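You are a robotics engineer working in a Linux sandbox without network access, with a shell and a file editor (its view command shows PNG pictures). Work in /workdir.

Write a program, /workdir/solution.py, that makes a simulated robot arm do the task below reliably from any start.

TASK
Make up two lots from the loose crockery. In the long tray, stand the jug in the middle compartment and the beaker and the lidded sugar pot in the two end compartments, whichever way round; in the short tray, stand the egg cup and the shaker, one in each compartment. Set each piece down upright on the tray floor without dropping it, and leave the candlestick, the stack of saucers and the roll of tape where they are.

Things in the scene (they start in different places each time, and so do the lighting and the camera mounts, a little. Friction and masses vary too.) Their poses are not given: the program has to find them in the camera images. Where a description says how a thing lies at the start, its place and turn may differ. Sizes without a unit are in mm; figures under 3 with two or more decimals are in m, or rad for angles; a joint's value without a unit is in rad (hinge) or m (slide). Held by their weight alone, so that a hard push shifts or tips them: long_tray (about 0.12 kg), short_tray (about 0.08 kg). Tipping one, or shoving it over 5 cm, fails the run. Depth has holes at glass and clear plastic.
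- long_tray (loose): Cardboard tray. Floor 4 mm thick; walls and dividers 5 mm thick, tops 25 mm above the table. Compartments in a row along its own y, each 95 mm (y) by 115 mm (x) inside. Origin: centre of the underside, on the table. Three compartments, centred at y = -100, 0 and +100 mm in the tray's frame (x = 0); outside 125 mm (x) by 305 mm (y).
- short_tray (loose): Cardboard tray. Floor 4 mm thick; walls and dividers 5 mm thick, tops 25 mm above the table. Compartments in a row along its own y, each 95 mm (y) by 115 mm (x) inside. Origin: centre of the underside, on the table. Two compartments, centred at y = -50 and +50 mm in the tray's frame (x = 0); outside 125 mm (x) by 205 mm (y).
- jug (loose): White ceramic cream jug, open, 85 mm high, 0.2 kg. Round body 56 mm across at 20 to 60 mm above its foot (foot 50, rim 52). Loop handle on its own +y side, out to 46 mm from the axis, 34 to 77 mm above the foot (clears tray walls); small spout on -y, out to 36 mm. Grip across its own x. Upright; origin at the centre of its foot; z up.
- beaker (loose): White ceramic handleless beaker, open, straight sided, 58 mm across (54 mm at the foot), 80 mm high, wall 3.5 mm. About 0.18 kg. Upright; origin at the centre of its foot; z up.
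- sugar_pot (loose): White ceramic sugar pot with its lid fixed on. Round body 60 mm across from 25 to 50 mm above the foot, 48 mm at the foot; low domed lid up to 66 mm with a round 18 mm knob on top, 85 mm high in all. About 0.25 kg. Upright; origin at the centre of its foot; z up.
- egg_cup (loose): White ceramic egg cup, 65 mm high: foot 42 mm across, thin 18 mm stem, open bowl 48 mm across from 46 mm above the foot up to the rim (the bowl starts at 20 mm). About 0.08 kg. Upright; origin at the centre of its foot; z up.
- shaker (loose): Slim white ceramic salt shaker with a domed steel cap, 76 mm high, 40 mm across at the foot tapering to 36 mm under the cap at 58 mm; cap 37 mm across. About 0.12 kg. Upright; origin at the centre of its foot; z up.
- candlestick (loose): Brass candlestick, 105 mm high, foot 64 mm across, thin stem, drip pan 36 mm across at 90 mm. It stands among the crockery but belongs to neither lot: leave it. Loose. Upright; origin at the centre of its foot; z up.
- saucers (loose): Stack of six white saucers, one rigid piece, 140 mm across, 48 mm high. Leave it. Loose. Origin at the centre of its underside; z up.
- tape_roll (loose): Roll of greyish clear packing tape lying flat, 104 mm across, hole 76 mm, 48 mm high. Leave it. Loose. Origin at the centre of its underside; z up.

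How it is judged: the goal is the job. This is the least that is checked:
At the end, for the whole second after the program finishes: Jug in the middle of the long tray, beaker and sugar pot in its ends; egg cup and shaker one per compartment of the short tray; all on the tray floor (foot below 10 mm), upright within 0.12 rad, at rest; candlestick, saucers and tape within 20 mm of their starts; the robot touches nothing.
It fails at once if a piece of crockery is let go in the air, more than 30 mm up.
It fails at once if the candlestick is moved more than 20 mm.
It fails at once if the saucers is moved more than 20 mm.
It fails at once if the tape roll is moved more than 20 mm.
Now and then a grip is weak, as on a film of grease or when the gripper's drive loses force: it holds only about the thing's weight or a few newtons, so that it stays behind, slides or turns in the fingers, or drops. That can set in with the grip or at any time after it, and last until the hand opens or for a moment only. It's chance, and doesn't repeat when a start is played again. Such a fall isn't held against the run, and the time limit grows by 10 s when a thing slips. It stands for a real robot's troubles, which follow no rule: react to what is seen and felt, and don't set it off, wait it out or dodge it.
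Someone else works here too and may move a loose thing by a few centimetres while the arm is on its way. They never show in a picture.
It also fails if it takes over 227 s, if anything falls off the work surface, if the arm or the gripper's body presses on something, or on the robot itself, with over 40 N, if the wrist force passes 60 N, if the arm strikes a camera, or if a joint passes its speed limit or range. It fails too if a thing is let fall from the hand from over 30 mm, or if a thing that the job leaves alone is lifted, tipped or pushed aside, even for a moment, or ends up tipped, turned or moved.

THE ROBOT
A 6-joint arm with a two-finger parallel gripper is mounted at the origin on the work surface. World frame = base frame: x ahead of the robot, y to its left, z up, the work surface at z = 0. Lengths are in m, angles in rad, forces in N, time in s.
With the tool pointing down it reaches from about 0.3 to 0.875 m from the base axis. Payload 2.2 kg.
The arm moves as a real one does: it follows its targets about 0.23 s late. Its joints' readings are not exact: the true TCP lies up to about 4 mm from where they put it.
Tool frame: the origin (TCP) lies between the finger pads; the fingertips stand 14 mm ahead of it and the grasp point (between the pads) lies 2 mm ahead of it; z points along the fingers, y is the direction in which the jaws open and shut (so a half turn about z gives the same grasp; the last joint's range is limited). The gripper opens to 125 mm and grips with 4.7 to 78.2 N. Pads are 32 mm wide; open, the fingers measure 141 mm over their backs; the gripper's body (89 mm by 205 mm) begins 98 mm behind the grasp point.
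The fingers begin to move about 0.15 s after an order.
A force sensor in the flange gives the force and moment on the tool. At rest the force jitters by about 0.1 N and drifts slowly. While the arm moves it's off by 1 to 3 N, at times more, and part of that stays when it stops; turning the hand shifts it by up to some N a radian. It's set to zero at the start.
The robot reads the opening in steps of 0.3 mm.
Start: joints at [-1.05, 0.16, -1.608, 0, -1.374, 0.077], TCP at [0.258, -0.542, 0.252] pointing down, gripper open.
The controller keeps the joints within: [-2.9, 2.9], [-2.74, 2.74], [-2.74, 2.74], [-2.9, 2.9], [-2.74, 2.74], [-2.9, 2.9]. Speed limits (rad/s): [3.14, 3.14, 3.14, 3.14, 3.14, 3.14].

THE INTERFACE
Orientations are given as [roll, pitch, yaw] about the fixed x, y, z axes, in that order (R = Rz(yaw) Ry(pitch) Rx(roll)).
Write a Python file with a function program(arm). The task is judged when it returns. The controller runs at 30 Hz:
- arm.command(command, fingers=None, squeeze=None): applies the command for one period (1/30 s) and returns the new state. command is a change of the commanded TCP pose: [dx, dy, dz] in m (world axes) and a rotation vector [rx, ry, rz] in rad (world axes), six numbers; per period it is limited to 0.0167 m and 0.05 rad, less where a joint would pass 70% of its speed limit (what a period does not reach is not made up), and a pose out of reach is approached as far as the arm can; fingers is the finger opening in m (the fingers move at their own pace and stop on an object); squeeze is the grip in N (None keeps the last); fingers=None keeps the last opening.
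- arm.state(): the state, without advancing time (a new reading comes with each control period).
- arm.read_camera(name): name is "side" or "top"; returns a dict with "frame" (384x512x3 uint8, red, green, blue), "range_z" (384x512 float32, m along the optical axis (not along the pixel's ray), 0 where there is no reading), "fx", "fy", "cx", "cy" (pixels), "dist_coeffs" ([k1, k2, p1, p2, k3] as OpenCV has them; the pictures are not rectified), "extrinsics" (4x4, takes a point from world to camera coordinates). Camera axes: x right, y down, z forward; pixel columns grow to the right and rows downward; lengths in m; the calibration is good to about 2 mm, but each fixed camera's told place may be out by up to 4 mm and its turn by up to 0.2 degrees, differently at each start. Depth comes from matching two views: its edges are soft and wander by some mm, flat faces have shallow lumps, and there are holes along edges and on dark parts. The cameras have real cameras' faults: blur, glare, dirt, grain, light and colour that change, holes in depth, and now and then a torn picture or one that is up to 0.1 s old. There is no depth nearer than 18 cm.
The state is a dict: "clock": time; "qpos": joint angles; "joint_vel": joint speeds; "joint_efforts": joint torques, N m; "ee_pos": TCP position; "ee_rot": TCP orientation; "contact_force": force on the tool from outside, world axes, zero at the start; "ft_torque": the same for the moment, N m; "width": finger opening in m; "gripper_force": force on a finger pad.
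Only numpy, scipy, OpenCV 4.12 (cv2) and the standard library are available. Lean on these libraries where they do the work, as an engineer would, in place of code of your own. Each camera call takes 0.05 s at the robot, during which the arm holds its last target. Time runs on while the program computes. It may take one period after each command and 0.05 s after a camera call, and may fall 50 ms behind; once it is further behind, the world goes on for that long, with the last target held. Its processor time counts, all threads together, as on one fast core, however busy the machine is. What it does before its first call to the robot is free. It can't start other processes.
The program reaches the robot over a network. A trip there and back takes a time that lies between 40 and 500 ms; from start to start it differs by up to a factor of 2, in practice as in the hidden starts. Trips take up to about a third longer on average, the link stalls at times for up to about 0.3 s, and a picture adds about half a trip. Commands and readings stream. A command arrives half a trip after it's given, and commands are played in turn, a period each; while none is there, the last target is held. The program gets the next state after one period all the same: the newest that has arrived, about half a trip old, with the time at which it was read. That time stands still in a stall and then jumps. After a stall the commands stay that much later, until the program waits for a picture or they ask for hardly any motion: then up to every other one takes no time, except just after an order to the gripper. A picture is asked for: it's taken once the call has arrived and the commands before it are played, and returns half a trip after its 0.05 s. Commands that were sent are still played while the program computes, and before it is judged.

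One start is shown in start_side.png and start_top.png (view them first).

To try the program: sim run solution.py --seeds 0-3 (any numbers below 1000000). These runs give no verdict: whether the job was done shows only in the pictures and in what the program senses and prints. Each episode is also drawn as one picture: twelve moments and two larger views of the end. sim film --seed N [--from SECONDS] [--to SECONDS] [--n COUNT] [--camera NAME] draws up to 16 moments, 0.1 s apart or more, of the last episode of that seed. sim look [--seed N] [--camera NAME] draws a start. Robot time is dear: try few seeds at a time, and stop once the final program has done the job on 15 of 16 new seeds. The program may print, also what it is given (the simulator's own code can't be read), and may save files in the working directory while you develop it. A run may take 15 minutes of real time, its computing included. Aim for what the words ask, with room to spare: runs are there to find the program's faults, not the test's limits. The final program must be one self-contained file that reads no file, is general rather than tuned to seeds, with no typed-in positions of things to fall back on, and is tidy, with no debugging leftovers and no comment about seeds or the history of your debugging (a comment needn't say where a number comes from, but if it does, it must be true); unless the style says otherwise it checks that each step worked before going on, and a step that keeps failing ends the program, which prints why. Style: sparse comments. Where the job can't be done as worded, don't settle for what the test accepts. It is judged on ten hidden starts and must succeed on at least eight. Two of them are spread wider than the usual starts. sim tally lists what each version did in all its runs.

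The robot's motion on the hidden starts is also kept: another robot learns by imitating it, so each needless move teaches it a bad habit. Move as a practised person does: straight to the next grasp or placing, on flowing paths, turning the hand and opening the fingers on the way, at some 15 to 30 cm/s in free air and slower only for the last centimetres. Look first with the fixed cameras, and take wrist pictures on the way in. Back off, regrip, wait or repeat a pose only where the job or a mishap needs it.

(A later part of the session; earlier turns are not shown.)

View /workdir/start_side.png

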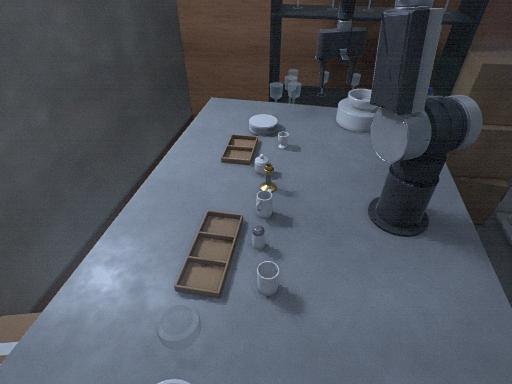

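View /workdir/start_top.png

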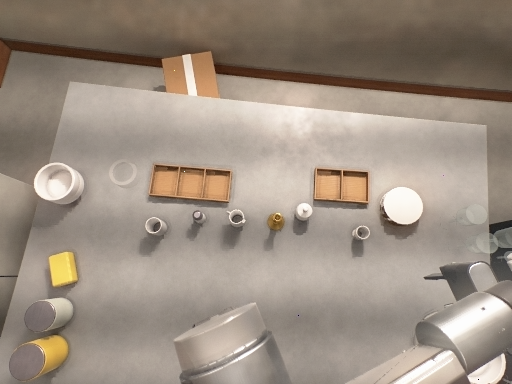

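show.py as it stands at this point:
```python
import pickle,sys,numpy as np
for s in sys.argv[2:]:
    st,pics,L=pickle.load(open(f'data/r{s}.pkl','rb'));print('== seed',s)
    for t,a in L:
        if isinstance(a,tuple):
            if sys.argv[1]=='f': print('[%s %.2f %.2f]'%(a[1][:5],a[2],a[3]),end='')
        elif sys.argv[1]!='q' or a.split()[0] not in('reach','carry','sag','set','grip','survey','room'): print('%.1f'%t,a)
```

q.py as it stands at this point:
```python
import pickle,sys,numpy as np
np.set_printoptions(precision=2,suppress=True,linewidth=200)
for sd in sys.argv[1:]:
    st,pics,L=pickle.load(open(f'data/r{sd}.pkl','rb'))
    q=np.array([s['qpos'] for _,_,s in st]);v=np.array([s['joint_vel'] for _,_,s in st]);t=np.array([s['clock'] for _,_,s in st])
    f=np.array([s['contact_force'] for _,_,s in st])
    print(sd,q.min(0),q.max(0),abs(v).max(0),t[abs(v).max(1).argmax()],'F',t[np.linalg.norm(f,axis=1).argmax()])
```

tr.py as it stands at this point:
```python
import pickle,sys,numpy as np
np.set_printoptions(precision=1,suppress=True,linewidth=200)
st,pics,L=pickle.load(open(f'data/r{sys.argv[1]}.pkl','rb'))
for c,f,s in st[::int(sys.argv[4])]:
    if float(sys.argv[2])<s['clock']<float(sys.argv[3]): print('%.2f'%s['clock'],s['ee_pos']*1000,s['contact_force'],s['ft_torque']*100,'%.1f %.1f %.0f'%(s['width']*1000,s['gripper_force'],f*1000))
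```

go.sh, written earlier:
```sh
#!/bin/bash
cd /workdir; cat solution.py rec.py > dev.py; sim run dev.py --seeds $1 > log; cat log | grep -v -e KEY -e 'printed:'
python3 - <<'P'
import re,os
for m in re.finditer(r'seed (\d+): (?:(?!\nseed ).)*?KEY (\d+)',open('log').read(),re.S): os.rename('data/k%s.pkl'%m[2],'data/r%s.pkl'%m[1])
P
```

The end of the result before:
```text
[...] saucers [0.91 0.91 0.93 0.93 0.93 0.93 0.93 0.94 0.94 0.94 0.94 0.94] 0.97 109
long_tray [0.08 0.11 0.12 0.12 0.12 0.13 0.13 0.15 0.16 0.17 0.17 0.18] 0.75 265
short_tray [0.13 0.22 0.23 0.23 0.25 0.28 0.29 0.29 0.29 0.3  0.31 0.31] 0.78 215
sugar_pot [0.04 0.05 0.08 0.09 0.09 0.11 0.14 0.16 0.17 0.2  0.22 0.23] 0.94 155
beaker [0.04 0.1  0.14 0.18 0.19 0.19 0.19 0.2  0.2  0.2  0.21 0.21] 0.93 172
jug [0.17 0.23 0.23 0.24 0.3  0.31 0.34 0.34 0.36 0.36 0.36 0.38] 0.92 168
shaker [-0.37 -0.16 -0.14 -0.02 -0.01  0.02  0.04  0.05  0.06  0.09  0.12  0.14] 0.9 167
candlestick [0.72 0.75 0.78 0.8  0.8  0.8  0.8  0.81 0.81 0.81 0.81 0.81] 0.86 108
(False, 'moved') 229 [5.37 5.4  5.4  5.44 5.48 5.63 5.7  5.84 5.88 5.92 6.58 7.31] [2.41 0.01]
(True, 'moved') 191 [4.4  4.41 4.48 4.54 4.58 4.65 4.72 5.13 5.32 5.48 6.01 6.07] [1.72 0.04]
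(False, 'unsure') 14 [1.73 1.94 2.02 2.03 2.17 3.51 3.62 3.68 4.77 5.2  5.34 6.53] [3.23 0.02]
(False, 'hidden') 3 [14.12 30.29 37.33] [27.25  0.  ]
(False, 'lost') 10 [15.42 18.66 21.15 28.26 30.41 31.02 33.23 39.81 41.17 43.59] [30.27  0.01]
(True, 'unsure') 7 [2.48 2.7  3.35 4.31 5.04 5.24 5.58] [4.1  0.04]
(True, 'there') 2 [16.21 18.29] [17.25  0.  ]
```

```bash
cd /workdir; echo '{"egg_cup":["tray",80],"beaker":["tray",160]}' > cfg.json; ./go.sh 13 topple.py; python3 show.py q 13 | cut -c1-150; ./go.sh 15-20; python3 show.py q 15 16 17 18 19 20| grep -v REFIT; python3 show.py a 15 16 17 18 19 20 | grep -e set -e surv -e room | cut -c1-32 | paste - - - - -
```

```text
seed 13: ran (98.47 s, 2.1 s of it while the program computed)
  peaks (forces smoothed over 0.04 s; joint_speed as a share of its limit): {'wrist_N': 14.5, 'joint_speed': 0.7}; upsets: ['jug was moved 32 mm at 37.8 s']
    Mishap: TEST topple egg_cup
    Mishap: TEST topple beaker
    Done: all five pieces stand in their compartments.
seed 13 drawn, picture: /workdir/pics/film_29_13.png
1 run
== seed 13
13.4   REFIT shaker 0.89 0.96 0.95 0.73 [ 0. -5.] 0.00
30.1 MISHAP TEST topple egg_cup
35.0   REFIT short_tray -0.02 -0.02 0.01 1.82 [0. 0.] 0.01
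35.0 SPOT 2.05 [0.706 0.184]
35.0 FOUND egg_cup 0.93 1.83 [0.702 0.176] 0.01 0.70 1.33 0.00
40.3   REFIT jug 0.22 0.35 0.90 1.79 [-18. -26.] 0.00
60.5 MISHAP TEST topple beaker
65.5   REFIT jug 0.64 0.85 0.90 1.52 [ 3. 12.] 0.00
65.5   REFIT long_tray -0.14 -0.14 -0.07 1.53 [1. 1.] 0.00
65.5 SPOT 1.76 [ 0.634 -0.272]
65.5 FOUND beaker 0.91 1.74 [ 0.636 -0.276] 0.00 0.00 0.00 0.00
70.8 TURN egg_cup False [0.705 0.188 0.061 1.326 0.   ] 0.04
86.6 SPOT 2.16 [0.462 0.352]
86.6 FOUND egg_cup 0.91 1.93 [0.462 0.354] 0.00 0.00 0.00 0.00
seed 15: ran (67.86 s, 1.77 s of it while the program computed)
  peaks (forces smoothed over 0.04 s; joint_speed as a share of its limit): {'wrist_N': 7.13, 'joint_speed': 0.35}
    Mishap: the sugar_pot slipped out of the hand
    Mishap: the sugar_pot slipped out of the hand
    Done: all five pieces stand in their compartments.
seed 16: ran (52.63 s, 1.01 s of it while the program computed)
  peaks (forces smoothed over 0.04 s; joint_speed as a share of its limit): {'wrist_N': 30.93, 'joint_speed': 0.21}; upsets: ['jug was moved 20 mm at 31.4 s']
    Mishap: the hold on the jug went weak
    Done: all five pieces stand in their compartments.
seed 17: ran (62.48 s, 1.28 s of it while the program computed)
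  peaks (forces smoothed over 0.04 s; joint_speed as a share of its limit): {'wrist_N': 7.58, 'joint_speed': 0.31}
    Mishap: the sugar_pot slipped out of the hand
    Done: all five pieces stand in their compartments.
seed 18: ran (47.52 s, 0.97 s of it while the program computed)
  peaks (forces smoothed over 0.04 s; joint_speed as a share of its limit): {'wrist_N': 7.11, 'joint_speed': 0.22}; upsets: ['jug was moved 35 mm at 4.3 s']
    Done: all five pieces stand in their compartments.
seed 19: ran (52.95 s, 1.0 s of it while the program computed)
  peaks (forces smoothed over 0.04 s; joint_speed as a share of its limit): {'wrist_N': 12.8, 'joint_speed': 0.21}
    Mishap: the hold on the shaker went weak
    Done: all five pieces stand in their compartments.
seed 20: ran (50.34 s, 1.07 s of it while the program computed)
  peaks (forces smoothed over 0.04 s; joint_speed as a share of its limit): {'wrist_N': 7.73, 'joint_speed': 0.37}; upsets: ['jug was moved 26 mm at 3.9 s']
    Done: all five pieces stand in their compartments.
seed 15 drawn, picture: /workdir/pics/film_35_15.png
seed 16 drawn, picture: /workdir/pics/film_35_16.png
seed 17 drawn, picture: /workdir/pics/film_35_17.png
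seed 18 drawn, picture: /workdir/pics/film_35_18.png
seed 19 drawn, picture: /workdir/pics/film_35_19.png
seed 20 drawn, picture: /workdir/pics/film_35_20.png
6 run
== seed 15
16.0 MISHAP the sugar_pot slipped out of the hand
17.8 SPOT 1.26 [ 0.526 -0.184]
17.8 FOUND sugar_pot 0.97 0.78 [ 0.528 -0.196] 0.00 0.00 0.00 0.00
22.4 MISHAP the sugar_pot slipped out of the hand
24.2 SPOT 1.33 [ 0.522 -0.184]
24.2 FOUND sugar_pot 0.93 0.74 [ 0.523 -0.207] -0.00 1.08 4.71 0.00
28.3 SPOT 2.41 [ 0.518 -0.192]
28.3 FOUND sugar_pot 0.93 1.92 [ 0.524 -0.202] 0.00 0.00 0.00 0.00
== seed 16
42.2 MISHAP the hold on the jug went weak
== seed 17
8.3 MISHAP the sugar_pot slipped out of the hand
9.5 SPOT 1.27 [ 0.278 -0.32 ]
9.5 FOUND sugar_pot 0.93 0.62 [ 0.278 -0.329] 0.00 0.00 0.00 0.00
== seed 18
== seed 19
23.2 MISHAP the hold on the shaker went weak
== seed 20
0.0 survey 0.84 4.34 {'saucers':	0.0 room egg_cup 0.04	10.2 set 0.00 -1.00 0.77 4.20	10.7 room sugar_pot 0.04	17.8 room sugar_pot 0.04
28.3 room sugar_pot 0.04	37.1 set 0.00 -1.00 0.79 7.48	37.5 room jug 0.04	46.1 set 0.00 -1.00 0.89 4.42	46.6 room shaker 0.04
55.8 set 0.00 -1.00 0.79 5.45	56.3 room beaker 0.04	64.6 set 0.00 -1.00 1.06 5.13	0.0 survey 0.82 6.04 {'saucers':	0.0 room beaker 0.03
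9.9 set 0.00 -1.00 0.91 3.62	10.4 room egg_cup 0.04	21.1 set 0.02 -4.00 1.62 4.37	21.7 room sugar_pot 0.04	28.7 set 0.00 -1.00 0.93 4.46
29.2 room shaker 0.04	36.6 set 0.00 -1.00 0.79 3.88	37.2 room jug 0.04	43.1 set 0.00 -0.64 0.38 0.24	49.3 set 0.00 -1.00 7.29 5.72
0.0 survey 0.82 3.75 {'saucers':	0.0 room sugar_pot 0.04	9.5 room sugar_pot 0.03	18.8 set 0.00 -1.00 0.95 6.31	19.4 room jug 0.04
29.2 set 0.00 -1.00 0.92 4.55	29.9 room shaker 0.04	39.0 set 0.00 -1.00 0.86 6.10	39.7 room beaker 0.04	49.1 set 0.00 -1.00 1.12 4.50
49.7 room egg_cup 0.04	58.9 set 0.00 -1.00 0.80 3.53	0.0 survey 0.83 1.85 {'saucers':	0.0 room beaker 0.04	10.8 set 0.00 -1.00 0.83 5.80
11.3 room jug 0.04	18.8 set 0.00 -1.00 0.91 4.47	19.3 room shaker 0.04	26.8 set 0.00 -1.00 0.79 4.30	27.4 room egg_cup 0.04
34.9 set 0.00 -1.00 0.75 3.56	35.4 room sugar_pot 0.04	44.1 set 0.00 -1.00 0.83 4.93	0.0 survey 0.83 2.64 {'saucers':	0.0 room sugar_pot 0.04
9.9 set 0.00 -1.00 0.82 3.86	10.4 room beaker 0.04	18.5 set 0.00 -1.00 0.70 5.32	19.0 room shaker 0.04	24.2 set 0.00 -0.68 0.47 -0.59
29.7 set 0.00 -3.13 -0.27 3.87	30.3 room egg_cup 0.04	39.8 set 0.00 -1.00 0.69 3.80	40.4 room jug 0.04	49.4 set 0.00 -1.00 0.75 4.52
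0.0 survey 0.80 3.12 {'saucers':	0.0 room beaker 0.04	4.6 room beaker 0.04	10.0 set 0.00 -1.00 0.92 3.96	10.6 room jug 0.03
18.7 set 0.00 -1.00 0.81 4.03	19.3 room egg_cup 0.04	27.9 set 0.00 -1.00 0.88 3.68	28.5 room shaker 0.04	37.1 set 0.00 -1.00 0.91 4.86
37.7 room sugar_pot 0.04	46.7 set 0.00 -1.00 0.85 4.08
```

View /workdir/pics/film_29_13.png

```bash
cd /workdir; python3 show.py f 13 | sed -n '/30.1 MIS/,$p' | cut -c1-330; python3 q.py 13 15 16 17; python3 tr.py 16 41 50.2 5; python3 tr.py 15 14.3 16 3;  python3 tr.py 15 20.6 22.4 3; python3 tr.py 17 6.6 8.4 3; python3 show.py f 16 | sed -n 7,14p
```

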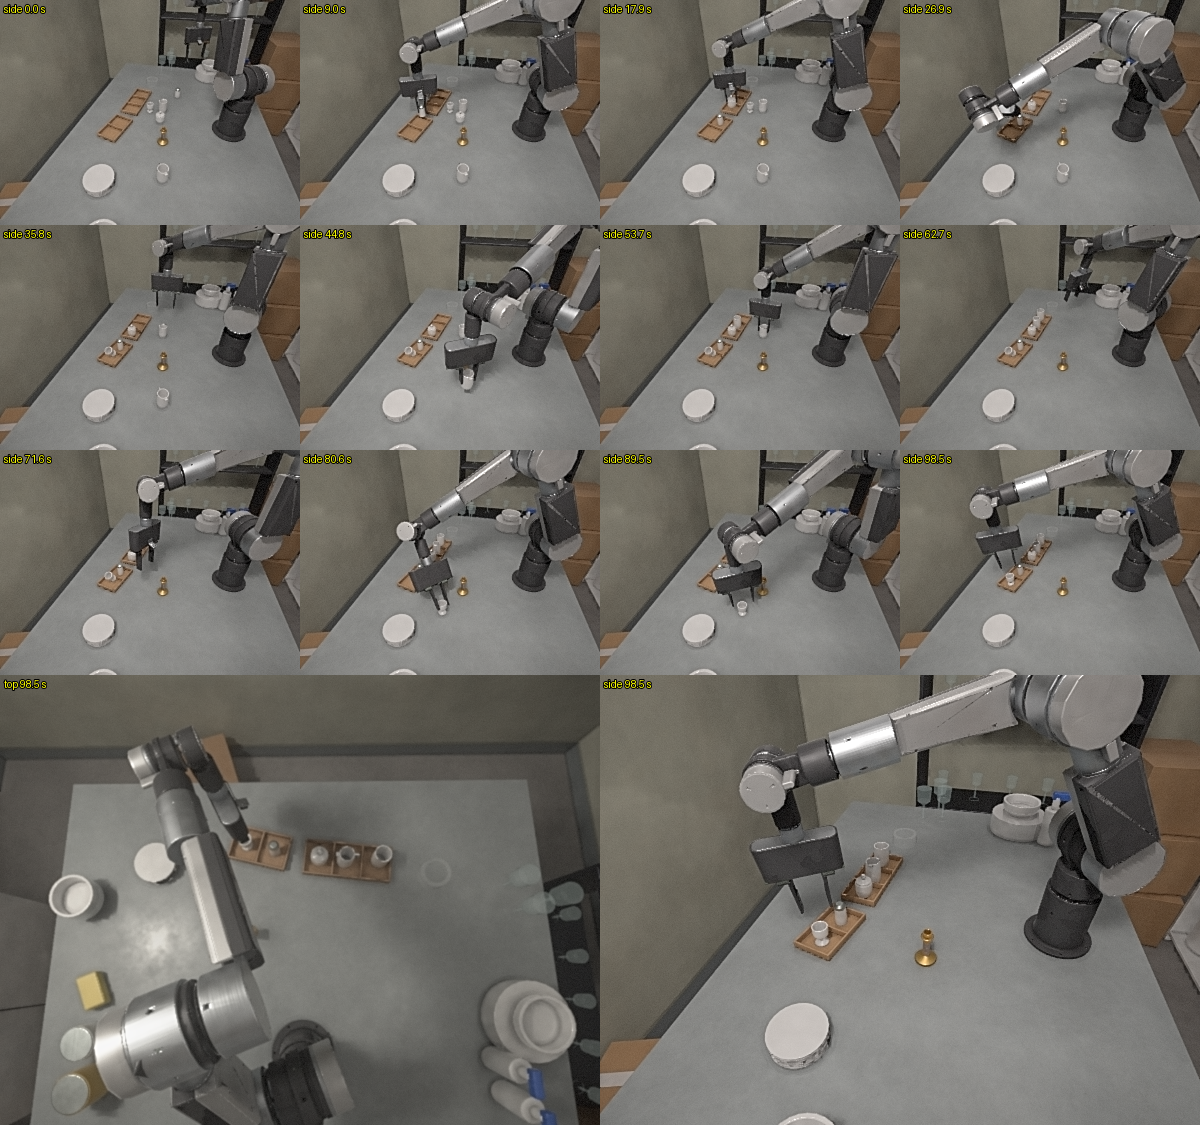

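```text
30.1 MISHAP TEST topple egg_cup
30.6 reach [ 0.444 -0.23   0.18   1.521  0.   ] 0.11
[candl 0.88 1.82][sugar 0.91 1.63][jug 0.93 1.92][short -0.02 1.82]35.0   REFIT short_tray -0.02 -0.02 0.01 1.82 [0. 0.] 0.01
[sauce 0.96 1.98][shake 0.93 1.85][long_ 0.79 1.26][beake 0.91 1.46]35.0 SPOT 2.05 [0.706 0.184]
35.0 FOUND egg_cup 0.93 1.83 [0.702 0.176] 0.01 0.70 1.33 0.00
35.0 reach [0.27  0.421 0.18  1.521 0.   ] 0.11
[candl 0.86 0.82][sugar 0.91 1.65][jug 0.35 1.83]40.3   REFIT jug 0.22 0.35 0.90 1.79 [-18. -26.] 0.00
[short 0.85 1.54][sauce 0.96 1.99][shake 0.92 1.53][egg_c 0.92 1.45][long_ 0.78 1.77][beake 0.94 1.87]40.3 room jug 0.04
40.3 reach [0.331 0.394 0.135 2.094 0.   ] 0.10
[jug 0.93 0.98][sauce 0.97 0.99][long_ 0.79 0.82][short 0.90 0.72][sugar 0.93 0.69][candl 0.00 0.00][beake 0.96 0.84][shake 0.94 0.77][egg_c 0.92 0.62]43.6 grip jug 53.16 13.02 [ 5.069 -0.662  1.55 ]
43.6 carry jug ('long_tray', 1) 1.44 0.04 [ 0.635 -0.163  0.091  1.44   0.   ]
[long_ 0.82 0.60][sauce 0.97 0.99][short 0.89 0.72][sugar 0.95 0.70][candl 0.90 0.83][beake 0.95 0.91][shake 0.94 0.75][egg_c 0.90 0.63]47.7 sag -8.00 8.06 0.97 0.28
48.9 set 0.00 -1.00 0.79 6.25
49.4 room beaker 0.04
49.4 reach [ 0.431 -0.107  0.116  1.44   0.   ] 0.10
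[beake 0.95 0.89][sauce 0.98 0.99][long_ 0.84 0.64][short 0.88 0.72][sugar 0.94 0.71][jug 0.95 0.68][candl 0.85 0.88][shake 0.94 0.74][egg_c 0.92 0.68]53.4 grip beaker 57.97 13.00 [ 3.806 -1.551  1.886]
60.5 MISHAP TEST topple beaker
61.1 reach [ 0.227 -0.446  0.18  -0.748  0.   ] 0.11
[candl 0.83 1.89][sugar 0.93 1.58][jug 0.85 1.52]65.5   REFIT jug 0.64 0.85 0.90 1.52 [ 3. 12.] 0.00
[short 0.84 1.55][sauce 0.96 1.98][shake 0.91 1.59][egg_c 0.94 1.44][long_ -0.14 1.52]65.5   REFIT long_tray -0.14 -0.14 -0.07 1.53 [1. 1.] 0.00
65.5 SPOT 1.76 [ 0.634 -0.272]
65.5 FOUND beaker 0.91 1.74 [ 0.636 -0.276] 0.00 0.00 0.00 0.00
65.5 reach [ 0.469  0.173  0.18  -0.748  0.   ] 0.11
[candl 0.87 0.99][sugar 0.92 1.67][jug 0.87 0.92][short 0.84 1.39][sauce 0.96 1.68][shake 0.89 1.53][egg_c 0.92 1.41][long_ 0.79 1.00][beake 0.91 0.72]70.8 TURN egg_cup False [0.705 0.188 0.061 1.326 0.   ] 0.04
70.8 reach [0.705 0.188 0.135 1.326 0.   ] 0.09
[egg_c 0.91 0.65][sauce 0.97 0.99][long_ 0.74 0.59][short 0.88 0.67][sugar 0.96 0.69][jug 0.95 0.67][candl 0.89 0.82][beake 0.93 0.74][shake 0.96 0.40]75.6 grip egg_cup 45.96 12.70 [ 4.372 -1.943  0.868]
81.3 set 0.02 -0.80 5.18 4.00
82.1 reach [ 0.497 -0.054  0.18   1.891  0.   ] 0.09
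[candl 0.85 1.15][sugar 0.95 0.64][jug 0.90 1.46][short 0.87 1.13][sauce 0.96 1.99][shake 0.96 0.83][long_ 0.77 0.99][beake 0.89 1.19]86.6 SPOT 2.16 [0.462 0.352]
86.6 FOUND egg_cup 0.91 1.93 [0.462 0.354] 0.00 0.00 0.00 0.00
86.6 room egg_cup 0.04
86.6 reach [0.462 0.354 0.101 1.891 0.   ] 0.09
[egg_c 0.95 0.96][sauce 0.98 0.99][long_ 0.62 0.12][short 0.90 0.39][sugar 0.42 0.00][jug 0.00 0.00][candl 0.89 0.54][beake 0.00 0.00][shake 0.89 0.03]91.0 grip egg_cup 45.96 12.49 [ 4.955 -0.861  1.023]
91.1 carry egg_cup ('short_tray', 1) 1.89 0.04 [0.698 0.194 0.095 1.891 0.   ]
[short 0.88 0.67][sauce 0.97 0.98][long_ 0.78 0.55][sugar 0.96 0.72][jug 0.95 0.65][candl 0.82 0.84][beake 0.96 0.68][shake 0.95 0.74]93.5 sag -8.00 11.87 0.96 0.53
95.0 set 0.00 -1.00 0.66 4.16
[egg_c 0.94 0.73][sauce 0.98 0.99][long_ 0.81 0.58][short 0.84 0.73][sugar 0.95 0.65][jug 0.95 0.67][candl 0.88 0.84][beake 0.92 0.67][shake 0.96 0.72]
13 [-1.06 -0.42 -2.37 -1.38 -1.76 -2.26] [ 1.09  0.91 -1.07  0.59 -0.2   1.6 ] [0.77 0.71 0.74 1.56 0.8  2.19] 56.025 F 81.7583
15 [-1.05 -0.12 -2.17 -0.   -1.38 -0.93] [ 0.92  0.66 -1.29  0.   -0.96  1.44] [0.53 0.64 0.73 0.09 0.4  1.1 ] 39.3 F 64.95
16 [-1.05 -0.2  -2.24 -0.   -1.38 -0.13] [ 0.77  0.47 -1.57  0.   -0.96  1.46] [0.6  0.63 0.67 0.05 0.44 0.6 ] 34.725 F 49.4583
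17 [-1.05 -0.26 -2.23 -0.   -1.38 -1.42] [ 0.89  0.64 -1.33  0.   -0.95  1.71] [0.64 0.64 0.69 0.15 0.42 0.99] 21.2667 F 49.6333
41.02 [343.6 268.6 102.7] [ 2.5  1.5 -0.9] [  8.1 -12.    2. ] 100.2 0.0 100
41.21 [343.5 268.4  78.7] [ 2.4  1.2 -0.4] [ 6.9 -8.9  1.3] 100.2 0.0 100
41.36 [343.8 268.7  65.2] [ 1.8  0.6 -0.4] [ 6.2 -9.8  1.6] 100.2 0.0 42
41.56 [344.  268.9  55.7] [2.2 1.3 0.5] [  8.7 -11.2   2. ] 100.2 0.0 42
41.72 [344.1 269.   53.3] [2.3 1.8 0.2] [  8.8 -11.    0.5] 100.2 0.0 42
41.89 [344.1 269.   52.7] [2.1 1.4 0.3] [ 8.  -9.7  2.2] 67.9 0.0 42
42.02 [344.2 269.1  52.7] [2.5 0.6 2.3] [-15.3 -13.3   2. ] 53.2 13.0 42
42.20 [344.2 269.2  52.5] [2.5 1.8 1.1] [ 15.9 -17.5   1. ] 53.2 6.4 42
42.38 [344.1 269.2  52.3] [2.6 2.  1.3] [ 26.1 -17.5   1.9] 53.2 6.3 42
42.52 [344.1 269.1  52.3] [2.7 2.  1. ] [ 25.1 -17.7   2.2] 53.2 6.3 42
42.73 [343.3 268.3  53.2] [2.9 1.8 0. ] [ 17.4 -13.6   1.8] 53.2 6.3 42
42.84 [343.3 268.3  53.3] [ 2.4  1.8 -0. ] [ 16.2 -10.9   2.5] 53.2 6.3 42
43.06 [343.4 268.3  52.8] [2.5 1.2 1.4] [ -1.9 -10.4   1.4] 53.2 6.3 42
43.21 [343.6 268.5  52. ] [2.  0.4 1.2] [-10.8  -5.7   0.5] 53.2 6.3 69
43.37 [343.7 268.8  51.8] [1.9 0.6 1.2] [-11.6  -6.    1.7] 53.2 6.3 69
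43.56 [343.8 268.9  51.7] [1.9 0.9 1.2] [-11.6  -4.7   0.6] 53.2 6.3 69
43.73 [343.9 269.2  51.6] [2.3 1.5 0. ] [  8.5 -10.8   1.7] 68.3 0.0 69
43.83 [344.  269.3  51.6] [2.7 1.5 0.4] [  8.2 -11.7   1.9] 68.9 0.0 42
44.04 [344.  269.3  51.6] [2.5 1.7 0. ] [  8.8 -11.2   1.7] 69.3 0.0 42
44.22 [344.  269.3  51.6] [ 2.8  1.6 -0.1] [  7.8 -11.7   2.8] 69.3 0.0 42
44.38 [343.9 269.2  51.6] [2.2 1.1 0.3] [  4.3 -10.1   1.2] 53.2 13.0 42
44.56 [343.8 269.1  51.6] [ 2.8  1.5 -1.1] [ 14.2 -17.2   2. ] 53.2 13.0 42
44.62 [343.6 268.9  51.7] [ 2.1  1.7 -1.3] [ 11.7 -12.7   1.5] 53.2 13.0 42
44.89 [343.4 268.8  51.9] [ 2.3  1.6 -2.2] [  9.1 -11.5   1.8] 53.2 13.0 42
45.06 [343.3 268.7  52.4] [ 2.5  1.3 -2.1] [  8.3 -10.8   2.1] 53.2 13.0 42
45.19 [342.9 268.3  52.9] [ 2.7  2.1 -2.7] [ 11.1 -14.3   1.8] 53.2 13.0 42
45.37 [342.1 267.5  62.5] [ 2.1  1.2 -4.8] [ 8.8 -9.8  1.4] 53.2 13.0 42
45.55 [343.9 269.1  90.1] [ 1.   1.6 -1.8] [ 11.2 -13.1   1.5] 53.2 13.0 42
45.73 [348.  262.6 117.5] [ 2.1  3.7 -3.6] [25.5 -0.1  0.9] 53.2 13.0 42
45.88 [361.7 240.  139.4] [ 1.1  3.4 -0.8] [17.3 -6.2  0.2] 53.2 13.0 42
46.01 [376.3 215.2 152.9] [ 2.1  1.9 -3.6] [12.4 -7.9  0.5] 53.2 13.0 42
46.23 [404.8 165.8 170.3] [ 1.7  3.2 -0.6] [ 9.4 -9.1  1. ] 53.2 13.0 42
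46.39 [425.8 130.1 179.6] [ 1.3  1.1 -2.3] [ 7.9 -8.7  1.6] 53.2 13.0 42
46.55 [446.7  93.9 186.2] [ 2.7  3.5 -0.3] [ 8.9 -9.8  0.9] 53.2 13.0 42
46.71 [467.8  57.4 191.2] [ 1.7  2.9 -3.1] [ 9.  -9.8  0.9] 53.2 13.0 42
46.88 [491.3  17.  194.9] [ 1.9  1.8 -0.8] [10.  -8.4 -0.3] 53.2 13.0 42
47.02 [510.3 -15.9 196.4] [ 2.2  3.9 -1.1] [  8.8 -11.    0.8] 53.2 13.0 42
47.22 [536.1 -60.3 195.9] [ 1.6  2.  -2.2] [ 8.3 -8.4  0. ] 53.2 13.0 42
47.37 [555.8 -95.  193. ] [ 3.5  1.  -1.5] [ 9.  -9.5  0.3] 53.2 13.0 42
47.54 [ 578.6 -134.8  184.8] [ 2.4  0.8 -0.8] [  4.4 -13.6   0.1] 53.2 13.0 42
48.40 [ 605.3 -182.1   93.4] [ 2.9  1.6 -1.6] [  6.1 -10.6   2. ] 53.2 13.0 42
48.56 [ 605.3 -182.3   92.4] [ 2.4  1.3 -1.7] [ 4.7 -9.4  2.8] 53.2 13.0 42
48.71 [ 605.1 -182.3   91.7] [ 2.   1.6 -1.2] [ 7.4 -7.7  0.6] 53.2 13.0 42
48.89 [ 605.8 -182.5   87.6] [1.7 1.6 0.7] [ 7.7 -8.5  0.7] 52.8 13.0 42
49.07 [ 604.4 -182.    74. ] [ 3.3  0.9 -1.4] [ 6.7 -8.1  1.3] 52.8 13.0 42
49.20 [ 604.3 -182.    65.1] [ 2.4  1.6 -2. ] [ 6.3 -9.4  1.2] 52.8 13.0 42
49.39 [ 605.4 -182.2   63.2] [-5.3  5.  27.8] [122.5 174.8   1.7] 52.8 13.4 79
49.57 [ 606.  -182.3   62.2] [-5.3  6.4 28.3] [143.3 178.8   3.5] 52.8 13.4 79
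49.71 [ 605.9 -182.3   62.2] [-2.9  5.2 17.7] [101.5 115.6   2.4] 52.8 13.3 79
49.89 [ 605.4 -182.9   61.8] [2.4 1.7 0.4] [ 10.2 -14.2   0.5] 77.2 0.0 79
50.07 [ 604.4 -182.8   62.7] [2.2 1.4 0.3] [ 7.2 -9.9  1.8] 79.2 0.0 79
14.32 [ 535.6 -201.3   48.7] [-0.  -0.4  0.3] [-0.2 -2.2 -1.7] 74.1 0.0 46
14.39 [ 535.6 -201.3   48.7] [-0.6 -1.2 -0.3] [-27.   20.6   5. ] 59.7 13.0 46
14.48 [ 535.6 -201.3   48.6] [-0.6 -0.1  1.9] [-10.6  12.8   0.8] 59.7 13.0 46
14.61 [ 535.6 -201.3   48.6] [-0.5 -0.1  1.8] [-7.3  6.1 -0.3] 59.7 13.0 46
14.72 [ 535.6 -201.3   48.5] [-0.  -0.   1.9] [-5.2 -3.2  0.2] 59.7 13.0 46
14.82 [ 535.6 -201.3   48.4] [ 0.4 -0.1  1.9] [ -5.8 -10.   -0.5] 59.7 13.0 46
14.91 [ 535.6 -201.3   48.4] [0.3 0.1 1.5] [ -5.4 -10.3  -0.2] 59.7 13.0 46
15.02 [ 533.8 -200.7   49.2] [ 0.3  0.3 -1. ] [ 0.4 -4.2 -1.4] 59.7 13.0 46
15.07 [ 532.5 -200.3   51.9] [ 1.  -0.9 -1.2] [ 1.7  1.  -2.6] 59.0 12.8 46
15.22 [ 532.9 -200.7   68.1] [-1.6 -0.3  6.5] [-10.9  38.8  -1.2] 54.9 14.6 46
15.30 [ 536.4 -201.4   82.1] [ 1.9 -1.1  0.6] [ -1.3 -17.4  -1.6] 48.4 0.0 46
15.40 [ 536.3 -201.5   94.5] [ 0.4 -0.1  2.3] [-0.9  1.2  0. ] 46.3 0.0 46
15.52 [ 536.  -199.5  103.7] [-0.7 -1.1  0.6] [-12.6   2.9  -0.7] 46.0 0.0 46
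15.61 [ 537.2 -192.   108.5] [-1.  -0.4  1. ] [-8.9  3.2 -1.3] 46.0 0.0 46
15.72 [ 541.1 -176.2  113.3] [-0.3 -0.9  0.2] [-5.5  3.6 -0.4] 46.0 0.0 46
15.81 [ 545.3 -162.2  116.7] [0.5 2.8 1.3] [20.1 -6.9 -0.6] 46.0 0.0 46
15.88 [ 546.4 -157.3  117.6] [0.  1.3 0.5] [ 7.2 -3.6 -1.5] 46.0 0.0 46
20.63 [ 527.5 -196.8   49.2] [-0.1 -0.4  1. ] [-0.7 -2.4 -0.7] 102.9 0.0 46
20.73 [ 527.6 -196.8   48.9] [-0.5 -0.1  0.7] [-0.1 -3.2 -0.5] 82.7 0.0 46
20.82 [ 527.9 -196.8   48.7] [ 2.3  0.2 -0.1] [-28.8  29.6   2.7] 59.0 15.6 46
20.93 [ 527.7 -196.8   48.7] [-0.7 -0.3  2. ] [-9.   6.5 -1.4] 59.0 13.0 46
21.02 [ 527.7 -196.8   48.7] [-1.2 -0.1  2.6] [-2.5  5.7 -2.2] 59.0 13.0 46
21.14 [ 527.7 -196.8   48.7] [-1.1 -0.   3.7] [ 2.9  8.  -0.8] 59.0 13.0 46
21.24 [ 527.7 -196.8   48.7] [-1.  -0.1  4.8] [ 5.7  4.6 -1.6] 59.0 13.0 46
21.31 [ 527.7 -196.8   48.7] [-1.   0.3  4.8] [ 6.6  3.2 -0.8] 59.0 13.0 46
21.44 [ 527.6 -196.8   48.7] [ 1.7 -0.5 -0.6] [ -8.5 -29.9  -0.3] 59.0 13.0 46
21.54 [ 524.2 -195.8   51.6] [ 0.5  0.8 -1.5] [ 2.5 -0.4 -1.2] 59.0 13.0 46
21.63 [ 523.9 -195.7   60.5] [-0.7  0.1 -2.7] [-2.  10.2  1.1] 58.7 13.0 46
21.72 [ 526.  -196.5   74.1] [-0.1 -1.4  4. ] [-9.5 20.1 -5.1] 52.5 13.3 46
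21.82 [ 528.6 -196.9   89.2] [-0.7  1.6  0.5] [ 3.7 -3.5  0.6] 46.6 0.0 46
21.93 [ 528.  -196.6  100. ] [ 0.2 -0.4  0.7] [-8.2  3.2 -0.5] 46.0 0.0 46
22.04 [ 529.1 -189.5  107.4] [-0.1 -1.5  0.6] [-9.7  2.6 -0.8] 46.0 0.0 46
22.13 [ 532.  -177.7  111.7] [ 0.3 -2.6 -0.9] [-9.   3.  -1.4] 46.0 0.0 46
22.23 [ 536.9 -160.2  115.5] [-0.5  1.5 -0.8] [19.7 -4.9 -0.3] 46.0 0.0 46
22.34 [ 539.4 -150.3  117.4] [0.5 0.6 1.2] [ 7.9 -3.6 -1. ] 46.0 0.0 46
6.63 [ 281.  -333.    48.6] [0.  0.2 2.2] [ 3.7  1.8 -0.9] 59.3 13.0 46
6.72 [ 280.9 -332.9   48.4] [0.1 0.1 0.3] [-0.8  2.5 -3.6] 59.0 12.9 46
6.87 [ 280.8 -332.8   48.3] [-0.1  0.4  1.2] [-1.  -1.1 -0.2] 59.0 13.0 46
6.94 [ 280.8 -332.8   48.3] [0.2 0.4 1.8] [-0.5 -0.3  0.8] 59.0 13.0 46
7.04 [ 280.8 -332.8   48.3] [0.2 0.1 1.4] [ 0.6 -0.5  0.6] 59.0 13.0 46
7.17 [ 280.4 -332.3   48.7] [ 0.4 -0.6 -1.6] [-8.6 -9.2 -0.5] 59.0 13.0 46
7.27 [ 278.6 -330.6   52.7] [-0.8  0.6 -2.8] [-0.2 -4.5 -0.7] 59.0 13.0 46
7.35 [ 278.5 -330.6   61.3] [-0.1  1.  -2.2] [-3.  11.6 -1.2] 58.7 13.0 46
7.47 [ 281.4 -333.2   79.9] [ 2.5  0.4 -1.1] [ -5.3 -25.1  -1.8] 49.0 0.0 46
7.57 [ 280.7 -332.6   96.6] [-0.1  1.2 -2.5] [ 4.2  4.2 -1. ] 46.3 0.0 46
7.66 [ 281.4 -333.3  113.5] [ 1.4 -0.5  0.9] [-1.9  1.9 -0.1] 46.0 0.0 46
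7.72 [ 281.8 -333.3  124.2] [-0.8 -1.6 -0.8] [-4.8  4.  -0.1] 46.0 0.0 46
7.85 [ 284.7 -327.9  140.2] [ 0.7 -1.4 -1.4] [-10.2   8.2   0.1] 46.0 0.0 46
7.96 [ 292.6 -315.4  150.9] [-1.3  0.  -0.3] [-7.   7.2  1.4] 46.0 0.0 46
8.06 [ 302.6 -301.5  158.8] [1.7 1.  1.6] [ 15.7 -11.    1.1] 46.0 0.0 46
8.14 [ 306.8 -295.3  161.9] [1.5 0.1 0.6] [10.9 -5.6  2.1] 46.0 0.0 46
8.26 [ 308.5 -291.8  163. ] [ 0.5 -0.  -0.1] [ 2.4 -0.8  1.2] 46.0 0.0 46
8.35 [ 308.6 -290.9  163. ] [-0.2 -0.1 -0.2] [2.3 2.  1.2] 46.0 0.0 46
[long_ 0.85 0.86][sauce 0.98 0.99][short 0.84 0.99][sugar 0.95 0.84][jug 0.93 0.90][shake 0.95 0.84][candl 0.85 0.71][egg_c 0.89 0.86]8.5 sag 0.00 10.83 0.93 0.52
9.9 set 0.00 -1.00 0.91 3.62
10.4 room egg_cup 0.04
10.4 reach [ 0.423 -0.024  0.121 -1.127  0.   ] 0.09
[egg_c 0.86 0.84][sauce 0.98 0.98][long_ 0.83 0.79][short 0.87 0.99][sugar 0.94 0.87][jug 0.93 0.89][shake 0.94 0.79][beake 0.95 0.63][candl 0.85 0.21]14.8 grip egg_cup 45.62 12.83 [-0.207 -0.498  0.997]
14.8 carry egg_cup ('short_tray', 0) -1.13 0.04 [ 0.645  0.073  0.095 -1.127  0.   ]
[short 0.80 0.88][sauce 0.97 0.99][long_ 0.80 0.56][sugar 0.95 0.85][jug 0.95 0.93][shake 0.96 0.80][beake 0.93 0.58][candl 0.87 0.62]17.2   REFIT candlestick 0.77 0.87 0.87 0.64 [4. 4.] 0.00
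21.1 set 0.02 -4.00 1.62 4.37
```

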